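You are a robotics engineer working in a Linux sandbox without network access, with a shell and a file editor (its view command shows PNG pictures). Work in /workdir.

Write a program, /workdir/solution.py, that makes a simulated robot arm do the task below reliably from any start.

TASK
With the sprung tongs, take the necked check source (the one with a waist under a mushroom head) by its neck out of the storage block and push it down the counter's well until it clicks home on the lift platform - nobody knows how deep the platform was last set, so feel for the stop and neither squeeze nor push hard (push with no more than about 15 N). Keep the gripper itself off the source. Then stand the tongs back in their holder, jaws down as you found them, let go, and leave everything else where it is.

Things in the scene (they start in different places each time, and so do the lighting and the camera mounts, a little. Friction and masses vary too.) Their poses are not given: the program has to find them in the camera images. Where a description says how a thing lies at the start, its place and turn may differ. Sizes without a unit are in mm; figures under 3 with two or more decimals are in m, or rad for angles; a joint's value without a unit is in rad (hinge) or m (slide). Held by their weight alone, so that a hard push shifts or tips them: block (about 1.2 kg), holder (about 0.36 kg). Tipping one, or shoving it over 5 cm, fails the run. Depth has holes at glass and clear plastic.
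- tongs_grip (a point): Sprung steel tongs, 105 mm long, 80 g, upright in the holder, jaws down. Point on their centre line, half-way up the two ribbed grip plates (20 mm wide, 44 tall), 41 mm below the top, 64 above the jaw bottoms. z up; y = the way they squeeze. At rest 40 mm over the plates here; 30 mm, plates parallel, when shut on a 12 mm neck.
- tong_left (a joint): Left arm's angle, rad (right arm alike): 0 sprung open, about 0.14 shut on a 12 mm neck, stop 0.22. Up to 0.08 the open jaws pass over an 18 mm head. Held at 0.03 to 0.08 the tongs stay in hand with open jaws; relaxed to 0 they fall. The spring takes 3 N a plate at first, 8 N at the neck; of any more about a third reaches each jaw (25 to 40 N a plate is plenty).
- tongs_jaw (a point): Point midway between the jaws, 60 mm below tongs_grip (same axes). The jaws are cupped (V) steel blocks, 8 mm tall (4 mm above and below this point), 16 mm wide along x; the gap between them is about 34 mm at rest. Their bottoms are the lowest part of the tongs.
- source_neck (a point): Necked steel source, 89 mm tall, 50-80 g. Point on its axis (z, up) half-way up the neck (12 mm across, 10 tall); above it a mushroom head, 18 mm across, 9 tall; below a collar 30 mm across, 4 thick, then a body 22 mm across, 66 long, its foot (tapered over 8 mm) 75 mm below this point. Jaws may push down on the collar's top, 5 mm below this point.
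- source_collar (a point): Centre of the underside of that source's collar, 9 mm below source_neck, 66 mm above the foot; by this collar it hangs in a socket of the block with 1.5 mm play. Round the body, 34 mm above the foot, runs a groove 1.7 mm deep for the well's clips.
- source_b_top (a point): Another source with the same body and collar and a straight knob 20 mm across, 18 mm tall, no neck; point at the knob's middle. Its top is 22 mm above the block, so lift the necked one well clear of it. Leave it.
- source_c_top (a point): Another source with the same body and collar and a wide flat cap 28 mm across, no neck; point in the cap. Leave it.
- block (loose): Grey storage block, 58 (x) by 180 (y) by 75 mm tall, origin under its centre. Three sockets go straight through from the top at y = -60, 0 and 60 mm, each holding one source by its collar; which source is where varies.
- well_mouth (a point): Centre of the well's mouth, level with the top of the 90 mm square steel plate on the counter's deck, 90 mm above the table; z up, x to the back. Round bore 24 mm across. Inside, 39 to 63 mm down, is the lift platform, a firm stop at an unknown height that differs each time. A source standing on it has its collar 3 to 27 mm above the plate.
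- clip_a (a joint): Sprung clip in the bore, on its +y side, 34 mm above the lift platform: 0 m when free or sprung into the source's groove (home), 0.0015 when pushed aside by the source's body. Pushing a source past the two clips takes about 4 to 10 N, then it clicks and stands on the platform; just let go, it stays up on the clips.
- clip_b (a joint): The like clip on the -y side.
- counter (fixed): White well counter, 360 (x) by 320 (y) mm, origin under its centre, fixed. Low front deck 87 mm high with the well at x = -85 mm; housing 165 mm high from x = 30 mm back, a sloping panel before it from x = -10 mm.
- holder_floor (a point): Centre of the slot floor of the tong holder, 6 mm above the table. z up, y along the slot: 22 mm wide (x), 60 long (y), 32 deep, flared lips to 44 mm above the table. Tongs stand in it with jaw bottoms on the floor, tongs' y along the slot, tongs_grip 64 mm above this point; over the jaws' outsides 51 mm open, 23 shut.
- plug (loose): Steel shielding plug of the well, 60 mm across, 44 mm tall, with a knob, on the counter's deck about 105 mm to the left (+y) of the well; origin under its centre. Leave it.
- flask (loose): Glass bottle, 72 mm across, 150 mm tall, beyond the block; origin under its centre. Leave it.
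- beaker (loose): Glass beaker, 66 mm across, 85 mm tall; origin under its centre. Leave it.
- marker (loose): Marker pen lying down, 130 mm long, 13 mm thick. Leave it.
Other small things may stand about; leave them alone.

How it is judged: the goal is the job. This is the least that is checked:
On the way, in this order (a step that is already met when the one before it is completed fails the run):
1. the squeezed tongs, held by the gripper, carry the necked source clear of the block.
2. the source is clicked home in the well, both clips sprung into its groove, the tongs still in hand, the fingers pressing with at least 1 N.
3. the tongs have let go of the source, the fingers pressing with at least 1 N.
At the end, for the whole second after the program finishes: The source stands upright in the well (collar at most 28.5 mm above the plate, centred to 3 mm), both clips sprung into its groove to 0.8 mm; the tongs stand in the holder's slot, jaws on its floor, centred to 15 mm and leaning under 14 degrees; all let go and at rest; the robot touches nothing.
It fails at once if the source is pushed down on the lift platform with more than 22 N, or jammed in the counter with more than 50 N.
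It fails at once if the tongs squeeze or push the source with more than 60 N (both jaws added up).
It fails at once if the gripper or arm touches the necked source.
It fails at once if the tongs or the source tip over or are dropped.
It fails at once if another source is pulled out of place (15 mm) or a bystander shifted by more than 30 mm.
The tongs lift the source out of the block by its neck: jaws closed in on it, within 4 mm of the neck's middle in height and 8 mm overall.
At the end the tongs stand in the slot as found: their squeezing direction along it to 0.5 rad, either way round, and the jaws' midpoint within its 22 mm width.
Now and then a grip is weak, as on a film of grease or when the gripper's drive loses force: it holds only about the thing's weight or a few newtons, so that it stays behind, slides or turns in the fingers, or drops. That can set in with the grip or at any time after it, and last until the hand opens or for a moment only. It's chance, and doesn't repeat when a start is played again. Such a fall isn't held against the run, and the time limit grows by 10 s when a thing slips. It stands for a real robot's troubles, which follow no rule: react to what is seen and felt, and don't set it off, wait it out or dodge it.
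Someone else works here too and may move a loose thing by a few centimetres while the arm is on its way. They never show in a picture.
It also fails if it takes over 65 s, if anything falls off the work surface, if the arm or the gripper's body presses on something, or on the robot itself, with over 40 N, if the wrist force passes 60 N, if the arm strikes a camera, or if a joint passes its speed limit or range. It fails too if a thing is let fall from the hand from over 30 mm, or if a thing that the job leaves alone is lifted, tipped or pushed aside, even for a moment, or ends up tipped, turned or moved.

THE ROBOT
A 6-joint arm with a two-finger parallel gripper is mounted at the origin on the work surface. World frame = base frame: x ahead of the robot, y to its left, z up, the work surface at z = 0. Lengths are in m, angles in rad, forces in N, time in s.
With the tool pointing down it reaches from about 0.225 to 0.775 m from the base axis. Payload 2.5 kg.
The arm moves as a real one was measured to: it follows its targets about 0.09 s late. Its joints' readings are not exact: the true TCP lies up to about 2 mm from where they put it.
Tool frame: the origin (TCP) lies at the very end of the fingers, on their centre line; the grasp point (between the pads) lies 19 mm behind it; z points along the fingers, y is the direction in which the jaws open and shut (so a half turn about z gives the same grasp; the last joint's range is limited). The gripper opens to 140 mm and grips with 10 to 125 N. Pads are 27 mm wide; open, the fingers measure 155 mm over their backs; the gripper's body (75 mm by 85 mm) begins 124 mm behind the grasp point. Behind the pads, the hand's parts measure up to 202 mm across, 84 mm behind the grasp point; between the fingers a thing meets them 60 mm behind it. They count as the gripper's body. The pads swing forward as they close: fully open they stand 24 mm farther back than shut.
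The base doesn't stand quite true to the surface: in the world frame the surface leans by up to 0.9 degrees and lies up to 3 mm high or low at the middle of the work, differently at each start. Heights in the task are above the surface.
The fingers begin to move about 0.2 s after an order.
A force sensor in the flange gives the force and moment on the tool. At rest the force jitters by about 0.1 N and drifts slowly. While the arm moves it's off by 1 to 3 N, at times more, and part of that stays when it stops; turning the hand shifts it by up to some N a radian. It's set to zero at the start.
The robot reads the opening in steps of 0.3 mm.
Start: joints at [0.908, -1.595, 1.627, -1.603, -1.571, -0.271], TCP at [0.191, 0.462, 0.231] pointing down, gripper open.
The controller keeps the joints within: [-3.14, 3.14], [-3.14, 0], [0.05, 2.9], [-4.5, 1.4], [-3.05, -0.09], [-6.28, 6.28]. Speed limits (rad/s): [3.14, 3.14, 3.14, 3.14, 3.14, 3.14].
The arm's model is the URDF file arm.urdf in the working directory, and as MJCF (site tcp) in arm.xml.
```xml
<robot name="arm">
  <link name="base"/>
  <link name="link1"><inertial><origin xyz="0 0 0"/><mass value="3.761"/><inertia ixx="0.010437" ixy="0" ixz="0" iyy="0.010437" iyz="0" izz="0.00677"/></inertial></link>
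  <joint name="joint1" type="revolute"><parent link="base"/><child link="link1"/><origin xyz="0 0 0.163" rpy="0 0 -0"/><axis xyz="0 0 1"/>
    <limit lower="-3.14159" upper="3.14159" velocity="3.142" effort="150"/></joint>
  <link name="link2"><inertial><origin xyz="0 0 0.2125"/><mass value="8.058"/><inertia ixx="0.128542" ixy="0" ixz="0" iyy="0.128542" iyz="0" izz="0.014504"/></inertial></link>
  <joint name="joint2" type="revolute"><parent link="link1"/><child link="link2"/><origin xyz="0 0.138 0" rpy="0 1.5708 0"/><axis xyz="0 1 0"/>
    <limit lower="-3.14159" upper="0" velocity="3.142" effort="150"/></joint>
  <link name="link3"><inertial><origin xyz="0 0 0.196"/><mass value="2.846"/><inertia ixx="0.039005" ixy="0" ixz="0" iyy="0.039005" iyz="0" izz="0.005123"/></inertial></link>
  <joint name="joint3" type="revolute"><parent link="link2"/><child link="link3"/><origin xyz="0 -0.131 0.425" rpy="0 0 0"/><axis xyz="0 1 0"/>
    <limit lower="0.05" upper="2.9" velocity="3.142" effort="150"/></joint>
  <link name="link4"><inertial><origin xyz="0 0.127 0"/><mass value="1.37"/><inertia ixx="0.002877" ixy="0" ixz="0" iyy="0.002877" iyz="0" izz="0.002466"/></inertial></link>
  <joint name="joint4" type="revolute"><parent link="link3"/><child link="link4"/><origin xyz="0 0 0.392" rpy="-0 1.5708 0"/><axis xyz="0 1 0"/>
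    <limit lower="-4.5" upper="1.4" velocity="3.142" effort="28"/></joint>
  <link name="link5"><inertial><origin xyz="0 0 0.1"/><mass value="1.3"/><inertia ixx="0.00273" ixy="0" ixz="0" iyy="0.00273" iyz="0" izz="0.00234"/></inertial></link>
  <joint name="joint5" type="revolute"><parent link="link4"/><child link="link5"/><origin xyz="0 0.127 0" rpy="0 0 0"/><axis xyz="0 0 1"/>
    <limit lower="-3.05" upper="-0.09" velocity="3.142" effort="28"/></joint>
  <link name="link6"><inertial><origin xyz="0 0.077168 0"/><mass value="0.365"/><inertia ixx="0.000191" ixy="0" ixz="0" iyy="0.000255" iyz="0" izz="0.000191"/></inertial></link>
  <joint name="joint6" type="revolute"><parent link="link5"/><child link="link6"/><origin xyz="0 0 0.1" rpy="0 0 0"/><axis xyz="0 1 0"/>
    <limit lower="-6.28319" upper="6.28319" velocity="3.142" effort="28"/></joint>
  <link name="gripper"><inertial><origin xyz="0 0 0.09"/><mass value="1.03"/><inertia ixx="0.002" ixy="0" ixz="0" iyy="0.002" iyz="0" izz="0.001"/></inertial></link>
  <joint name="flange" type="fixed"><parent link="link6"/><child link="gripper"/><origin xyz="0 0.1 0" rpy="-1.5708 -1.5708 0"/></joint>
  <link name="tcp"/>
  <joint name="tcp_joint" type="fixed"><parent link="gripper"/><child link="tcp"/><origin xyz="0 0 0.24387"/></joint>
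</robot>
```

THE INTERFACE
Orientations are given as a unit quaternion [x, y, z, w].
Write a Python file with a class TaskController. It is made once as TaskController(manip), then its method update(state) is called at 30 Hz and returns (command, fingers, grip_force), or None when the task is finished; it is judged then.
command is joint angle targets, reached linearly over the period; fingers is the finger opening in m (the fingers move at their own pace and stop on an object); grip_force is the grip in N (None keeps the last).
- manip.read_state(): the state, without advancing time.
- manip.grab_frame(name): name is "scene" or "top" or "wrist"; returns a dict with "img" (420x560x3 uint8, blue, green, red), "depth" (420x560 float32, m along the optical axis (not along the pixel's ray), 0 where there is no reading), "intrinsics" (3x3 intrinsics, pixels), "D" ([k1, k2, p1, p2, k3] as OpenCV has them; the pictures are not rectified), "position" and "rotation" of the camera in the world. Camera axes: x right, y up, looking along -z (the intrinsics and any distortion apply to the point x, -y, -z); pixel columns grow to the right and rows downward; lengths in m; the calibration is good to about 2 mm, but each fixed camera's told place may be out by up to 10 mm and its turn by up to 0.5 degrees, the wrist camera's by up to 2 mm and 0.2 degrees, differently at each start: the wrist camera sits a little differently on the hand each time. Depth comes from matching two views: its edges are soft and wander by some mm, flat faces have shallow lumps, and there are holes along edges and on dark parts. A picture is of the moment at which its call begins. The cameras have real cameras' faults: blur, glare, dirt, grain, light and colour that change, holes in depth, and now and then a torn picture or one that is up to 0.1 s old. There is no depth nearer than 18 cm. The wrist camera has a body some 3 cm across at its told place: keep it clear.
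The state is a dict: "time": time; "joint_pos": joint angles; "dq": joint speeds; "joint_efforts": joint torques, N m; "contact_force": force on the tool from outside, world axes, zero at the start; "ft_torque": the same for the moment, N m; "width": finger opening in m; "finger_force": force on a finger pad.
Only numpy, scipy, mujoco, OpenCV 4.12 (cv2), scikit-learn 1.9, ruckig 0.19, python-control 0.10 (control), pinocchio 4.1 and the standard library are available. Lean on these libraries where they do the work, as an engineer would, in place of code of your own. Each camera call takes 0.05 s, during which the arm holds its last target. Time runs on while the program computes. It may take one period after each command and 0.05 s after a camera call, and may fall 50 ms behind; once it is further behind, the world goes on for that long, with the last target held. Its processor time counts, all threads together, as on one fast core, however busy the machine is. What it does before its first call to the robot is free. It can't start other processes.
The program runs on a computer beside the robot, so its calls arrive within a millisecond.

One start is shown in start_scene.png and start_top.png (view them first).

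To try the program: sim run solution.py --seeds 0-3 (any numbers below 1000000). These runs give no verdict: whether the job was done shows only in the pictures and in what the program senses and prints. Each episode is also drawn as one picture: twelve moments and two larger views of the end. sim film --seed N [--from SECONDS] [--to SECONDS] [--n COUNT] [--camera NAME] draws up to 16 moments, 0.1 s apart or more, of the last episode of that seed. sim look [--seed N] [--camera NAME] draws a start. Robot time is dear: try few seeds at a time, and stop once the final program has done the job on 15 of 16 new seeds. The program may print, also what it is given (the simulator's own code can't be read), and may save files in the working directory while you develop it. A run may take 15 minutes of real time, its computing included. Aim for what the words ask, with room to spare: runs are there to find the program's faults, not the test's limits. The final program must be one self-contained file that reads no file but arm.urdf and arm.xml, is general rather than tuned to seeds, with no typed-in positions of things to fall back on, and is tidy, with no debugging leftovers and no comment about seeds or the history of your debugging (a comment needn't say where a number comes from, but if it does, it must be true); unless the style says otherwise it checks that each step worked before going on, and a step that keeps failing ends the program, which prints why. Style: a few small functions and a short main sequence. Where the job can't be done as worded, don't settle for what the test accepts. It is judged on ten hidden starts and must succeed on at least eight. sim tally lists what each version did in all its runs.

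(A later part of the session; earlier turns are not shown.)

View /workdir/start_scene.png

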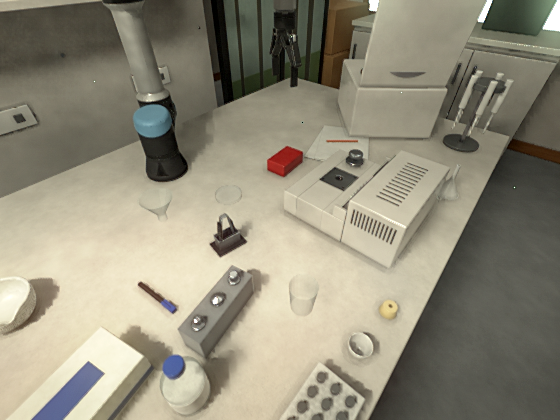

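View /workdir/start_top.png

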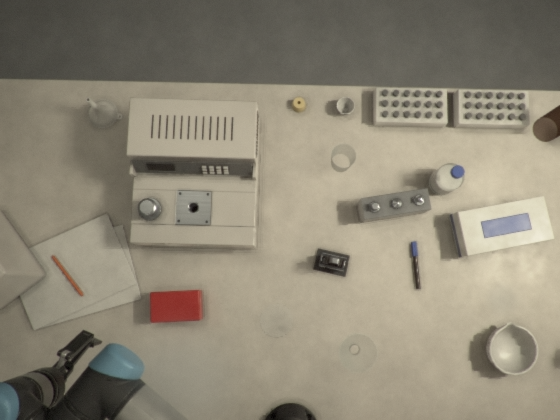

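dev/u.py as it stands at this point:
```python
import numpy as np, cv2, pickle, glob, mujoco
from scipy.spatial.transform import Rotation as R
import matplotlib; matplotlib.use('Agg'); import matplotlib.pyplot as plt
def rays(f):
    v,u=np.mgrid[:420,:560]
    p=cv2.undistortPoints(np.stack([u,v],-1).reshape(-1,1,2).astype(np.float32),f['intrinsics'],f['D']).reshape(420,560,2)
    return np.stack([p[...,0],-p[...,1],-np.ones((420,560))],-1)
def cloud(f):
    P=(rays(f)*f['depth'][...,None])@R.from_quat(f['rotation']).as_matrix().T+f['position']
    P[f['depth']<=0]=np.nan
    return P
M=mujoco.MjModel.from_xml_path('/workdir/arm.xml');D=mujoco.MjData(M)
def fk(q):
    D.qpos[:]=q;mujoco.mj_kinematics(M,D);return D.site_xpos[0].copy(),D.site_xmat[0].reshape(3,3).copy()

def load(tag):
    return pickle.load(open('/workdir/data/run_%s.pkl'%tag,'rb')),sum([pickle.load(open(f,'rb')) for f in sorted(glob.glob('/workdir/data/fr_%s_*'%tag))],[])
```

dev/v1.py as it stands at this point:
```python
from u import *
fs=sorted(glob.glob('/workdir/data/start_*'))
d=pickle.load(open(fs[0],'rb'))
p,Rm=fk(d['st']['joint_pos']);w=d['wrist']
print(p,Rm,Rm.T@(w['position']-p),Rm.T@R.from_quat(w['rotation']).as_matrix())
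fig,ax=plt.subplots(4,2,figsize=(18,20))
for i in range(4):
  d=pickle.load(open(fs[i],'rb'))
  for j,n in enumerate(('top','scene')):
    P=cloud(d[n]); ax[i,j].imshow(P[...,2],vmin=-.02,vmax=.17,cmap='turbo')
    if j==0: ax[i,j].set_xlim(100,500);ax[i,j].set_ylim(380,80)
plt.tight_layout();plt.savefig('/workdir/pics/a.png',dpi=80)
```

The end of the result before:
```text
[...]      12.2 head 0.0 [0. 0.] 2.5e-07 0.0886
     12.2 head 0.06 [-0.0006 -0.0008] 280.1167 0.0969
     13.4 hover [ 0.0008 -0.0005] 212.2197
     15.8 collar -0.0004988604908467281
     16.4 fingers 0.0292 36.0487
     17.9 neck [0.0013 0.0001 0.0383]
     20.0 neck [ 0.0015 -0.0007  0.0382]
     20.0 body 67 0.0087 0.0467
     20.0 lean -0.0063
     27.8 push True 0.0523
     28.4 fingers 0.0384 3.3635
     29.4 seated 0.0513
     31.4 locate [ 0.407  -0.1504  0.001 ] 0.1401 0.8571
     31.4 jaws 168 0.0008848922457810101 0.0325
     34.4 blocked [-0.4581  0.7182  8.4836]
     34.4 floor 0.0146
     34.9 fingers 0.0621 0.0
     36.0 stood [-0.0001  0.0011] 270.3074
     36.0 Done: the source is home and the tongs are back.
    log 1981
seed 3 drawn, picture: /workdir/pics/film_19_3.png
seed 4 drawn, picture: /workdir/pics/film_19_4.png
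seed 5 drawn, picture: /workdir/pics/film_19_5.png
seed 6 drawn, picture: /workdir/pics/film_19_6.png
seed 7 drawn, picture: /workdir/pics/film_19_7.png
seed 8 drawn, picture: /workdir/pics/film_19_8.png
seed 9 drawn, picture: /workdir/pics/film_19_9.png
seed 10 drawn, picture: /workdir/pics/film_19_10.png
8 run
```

```bash
cd /workdir/dev; cat > v9.py <<'E'
from u import *
from src import *
import src; src.print=lambda *a:0
np.set_printoptions(precision=1,suppress=True,linewidth=200)
tags='1951 5951 7181 3502 1287 0992 7590 1981'.split()
fig,ax=plt.subplots(4,8,figsize=(24,13));ax=ax.T
S=[]
for k,tag in enumerate(tags):
  L,F=load(tag);W=[f for f in F[1:] if f['name']=='wrist'];G=[W[i:i+3] for i in range(0,len(W),3)]
  first=True
  for g in G:
    T=g[0]['tcp'];i=np.searchsorted(L[:,0],g[0]['t'])-1
    if not(.036<L[i,13]<.04 and T[2,3]>.162 and T[2,3]<.18 and T[1,3]<0): continue
    v=View(g);v.camera[:3,3]-=T[:3,:3]@g[0]['err'];p=v.points(T)*1e3
    S.append((tag,g))
    if first:
      ax[k,0].imshow(p[205:265,255:325,2],vmin=0,vmax=60,cmap='turbo');ax[k,1].imshow(v.grey[205:265,255:325],cmap='gray')
      q=p[(abs(p[...,0])<30)&(abs(p[...,1])<22)&(p[...,2]<70)&(p[...,2]>8)]
      ax[k,2].scatter(q[:,1],-q[:,2],c=q[:,0],s=8,vmin=-10,vmax=10);ax[k,3].hist(q[:,2],np.arange(8,70,2));first=False;ax[k,2].grid()
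pickle.dump(S,open('../data/inhand.pkl','wb'))
plt.tight_layout();plt.savefig('/workdir/pics/a.png',dpi=80)
E
python v9.py
```

View /workdir/pics/a.png

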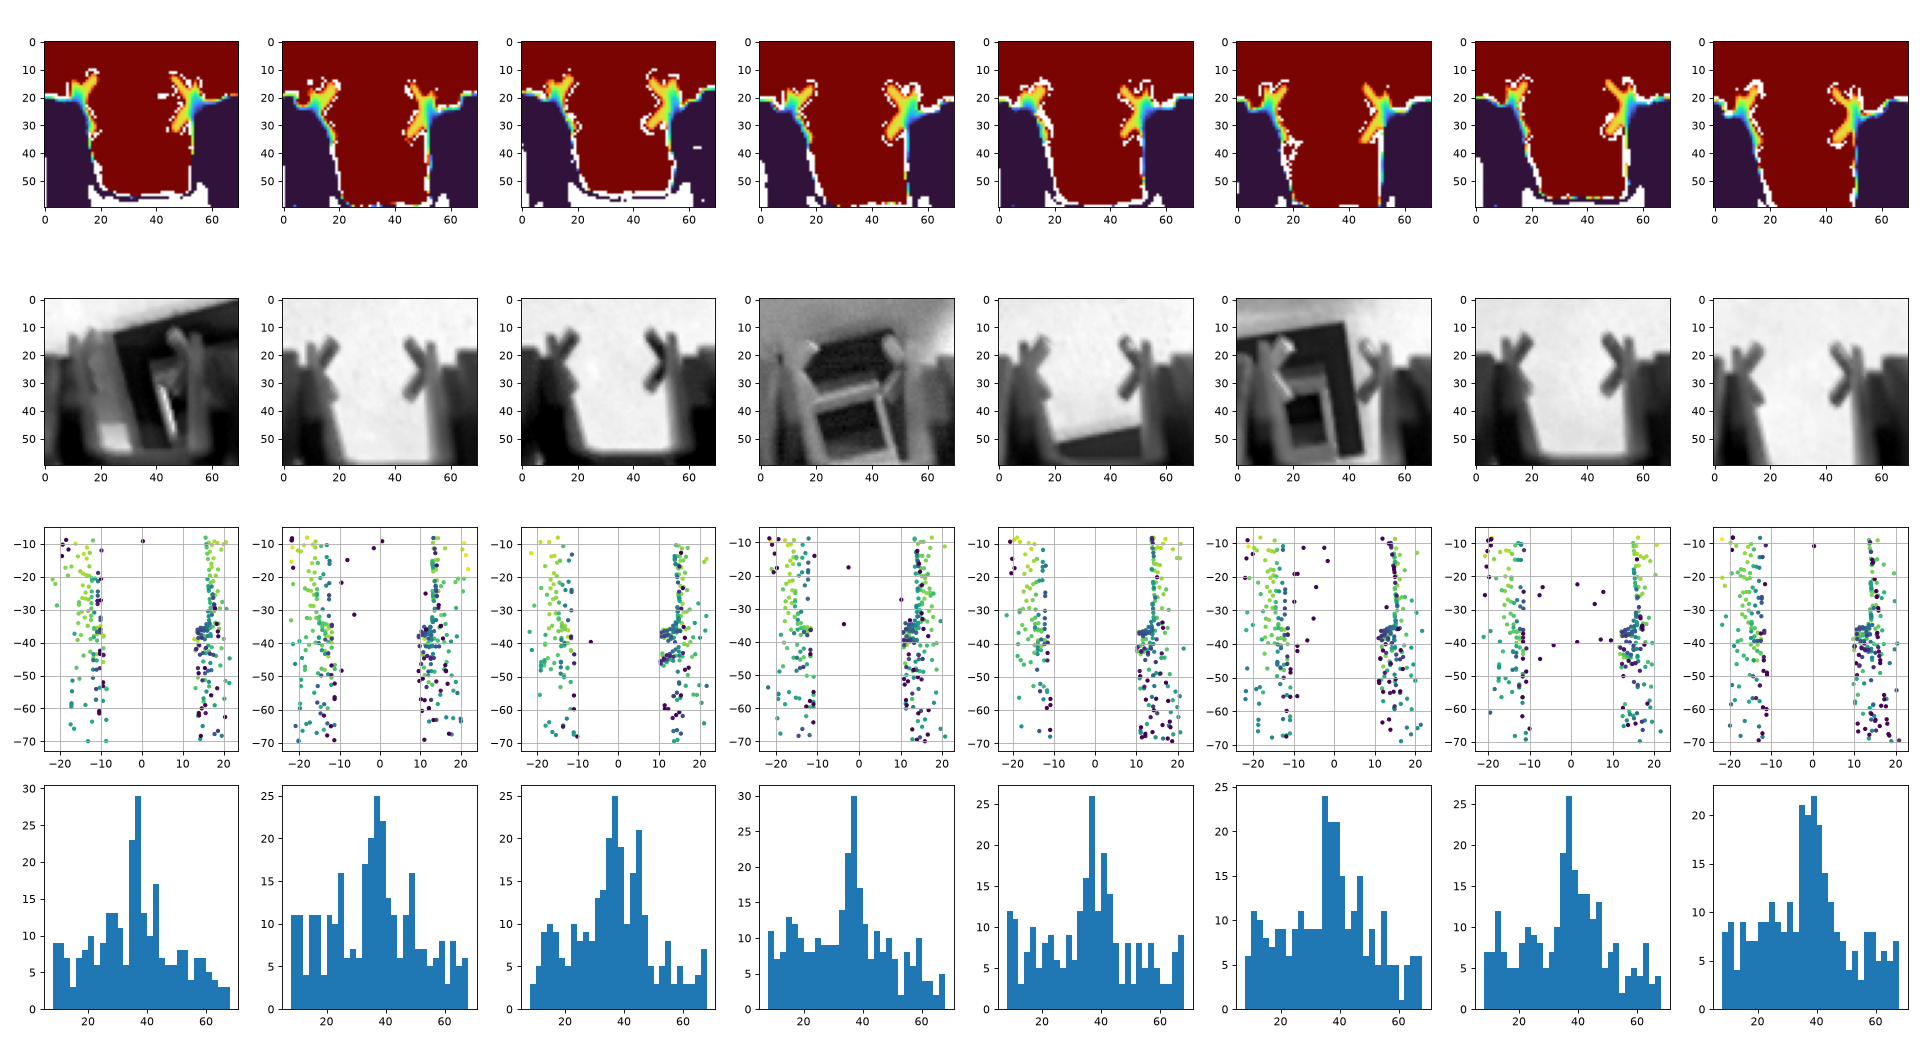

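```bash
cd /workdir/dev; cat > v10.py <<'E'
from u import *
from src import *
import src; src.print=lambda *a:0
np.set_printoptions(precision=1,suppress=True,linewidth=200)
tags='1951 5951 7181 3502 1287 0992 7590 1981 3495 2459'.split()
fig,ax=plt.subplots(4,10,figsize=(25,11));ax=ax.T
def fy(v,T):
    p=v.points(T);p=p[(p[...,2]>-.03)&(p[...,2]<-.008)&(abs(p[...,0])<.011)&(abs(p[...,1])<.04)]
    y=p[:,1];return np.array([np.median(y[y>0]),np.median(y[y<0]),(np.median(y[y>0])+np.median(y[y<0]))/2])*1e3
for k,tag in enumerate(tags):
  L,F=load(tag);W=[f for f in F[1:] if f['name']=='wrist'];G=[W[i:i+3] for i in range(0,len(W),3)]
  print(tag,'cal',G[-1][0]['err'][:2]*1e3,[fy(View(g),g[0]['tcp']) for g in G[:3]])
  for j in(0,1):
    v=View(G[j]);g=pose(*v.camera[:2,3]);w=locate(v,WELL,v.level(g,DECK),False);w2=bore_centre(v,w)
    a=ax[k,j];a.imshow(v.flatten(v.grey,w@pose(z=.09),(40,40),.0005),cmap='gray',extent=(-20.25,20.25,20.25,-20.25));d=relative(w,w2)[:2,3]*1e3
    a.add_patch(plt.Circle((0,0),12,fill=False,color='r',lw=.6));a.add_patch(plt.Circle(d[::-1],12,fill=False,color='c',lw=.6));a.set_title(str(d))
  p=v.points(G[1][0]['tcp']);p=p[(p[...,2]>-.05)&(p[...,2]<.01)&(abs(p[...,0])<.02)&(abs(p[...,1])<.05)]*1e3
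  ax[k,2].scatter(p[:,1],p[:,0],c=p[:,2],s=1);ax[k,3].scatter(p[:,1],p[:,2],c=p[:,0],s=1)
plt.tight_layout();plt.savefig('/workdir/pics/a.png',dpi=80)
E
python v10.py
```

View /workdir/pics/a.png

```text
1951 cal [ 1.  -2.3] [array([ 30.5, -31.6,  -0.6], dtype=float32), array([ 30.4, -31.8,  -0.7], dtype=float32), array([ 30.6, -31.7,  -0.6], dtype=float32)]
5951 cal [-1.1  0.4] [array([ 30.5, -31.7,  -0.6], dtype=float32), array([ 30.4, -31.6,  -0.6], dtype=float32), array([ 30.4, -31.5,  -0.5], dtype=float32)]
7181 cal [1.1 0.1] [array([ 30.9, -30.8,   0. ], dtype=float32), array([ 31., -31.,  -0.], dtype=float32), array([ 30.9, -30.9,   0. ], dtype=float32)]
3502 cal [-1.1  0.1] [array([ 31. , -30.9,   0.1], dtype=float32), array([ 31.2, -31. ,   0.1], dtype=float32), array([ 31.2, -31. ,   0.1], dtype=float32)]
1287 cal [-0.9 -0.9] [array([ 29.9, -32. ,  -1. ], dtype=float32), array([ 30. , -31.9,  -0.9], dtype=float32), array([ 29.9, -31.9,  -1. ], dtype=float32)]
0992 cal [-1.1 -0.9] [array([ 30.2, -31.9,  -0.9], dtype=float32), array([ 30.2, -32. ,  -0.9], dtype=float32), array([ 30.2, -32. ,  -0.9], dtype=float32)]
7590 cal [0.2 0. ] [array([ 30.9, -30.8,   0. ], dtype=float32), array([ 30.9, -30.9,   0. ], dtype=float32), array([ 31. , -30.8,   0.1], dtype=float32)]
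1981 cal [-2.  -1.5] [array([ 29. , -33.4,  -2.2], dtype=float32), array([ 28.9, -33.4,  -2.2], dtype=float32), array([ 28.9, -33.4,  -2.3], dtype=float32)]
3495 cal [-1.5 -2.2] [array([ 30.6, -34.4,  -1.9], dtype=float32), array([ 30.7, -34.5,  -1.9], dtype=float32), array([ 30.7, -34.5,  -1.9], dtype=float32)]
2459 cal [-1.8 -0. ] [array([ 31.8, -32.8,  -0.5], dtype=float32), array([ 31.8, -32.8,  -0.5], dtype=float32), array([ 31.8, -32.8,  -0.5], dtype=float32)]
```

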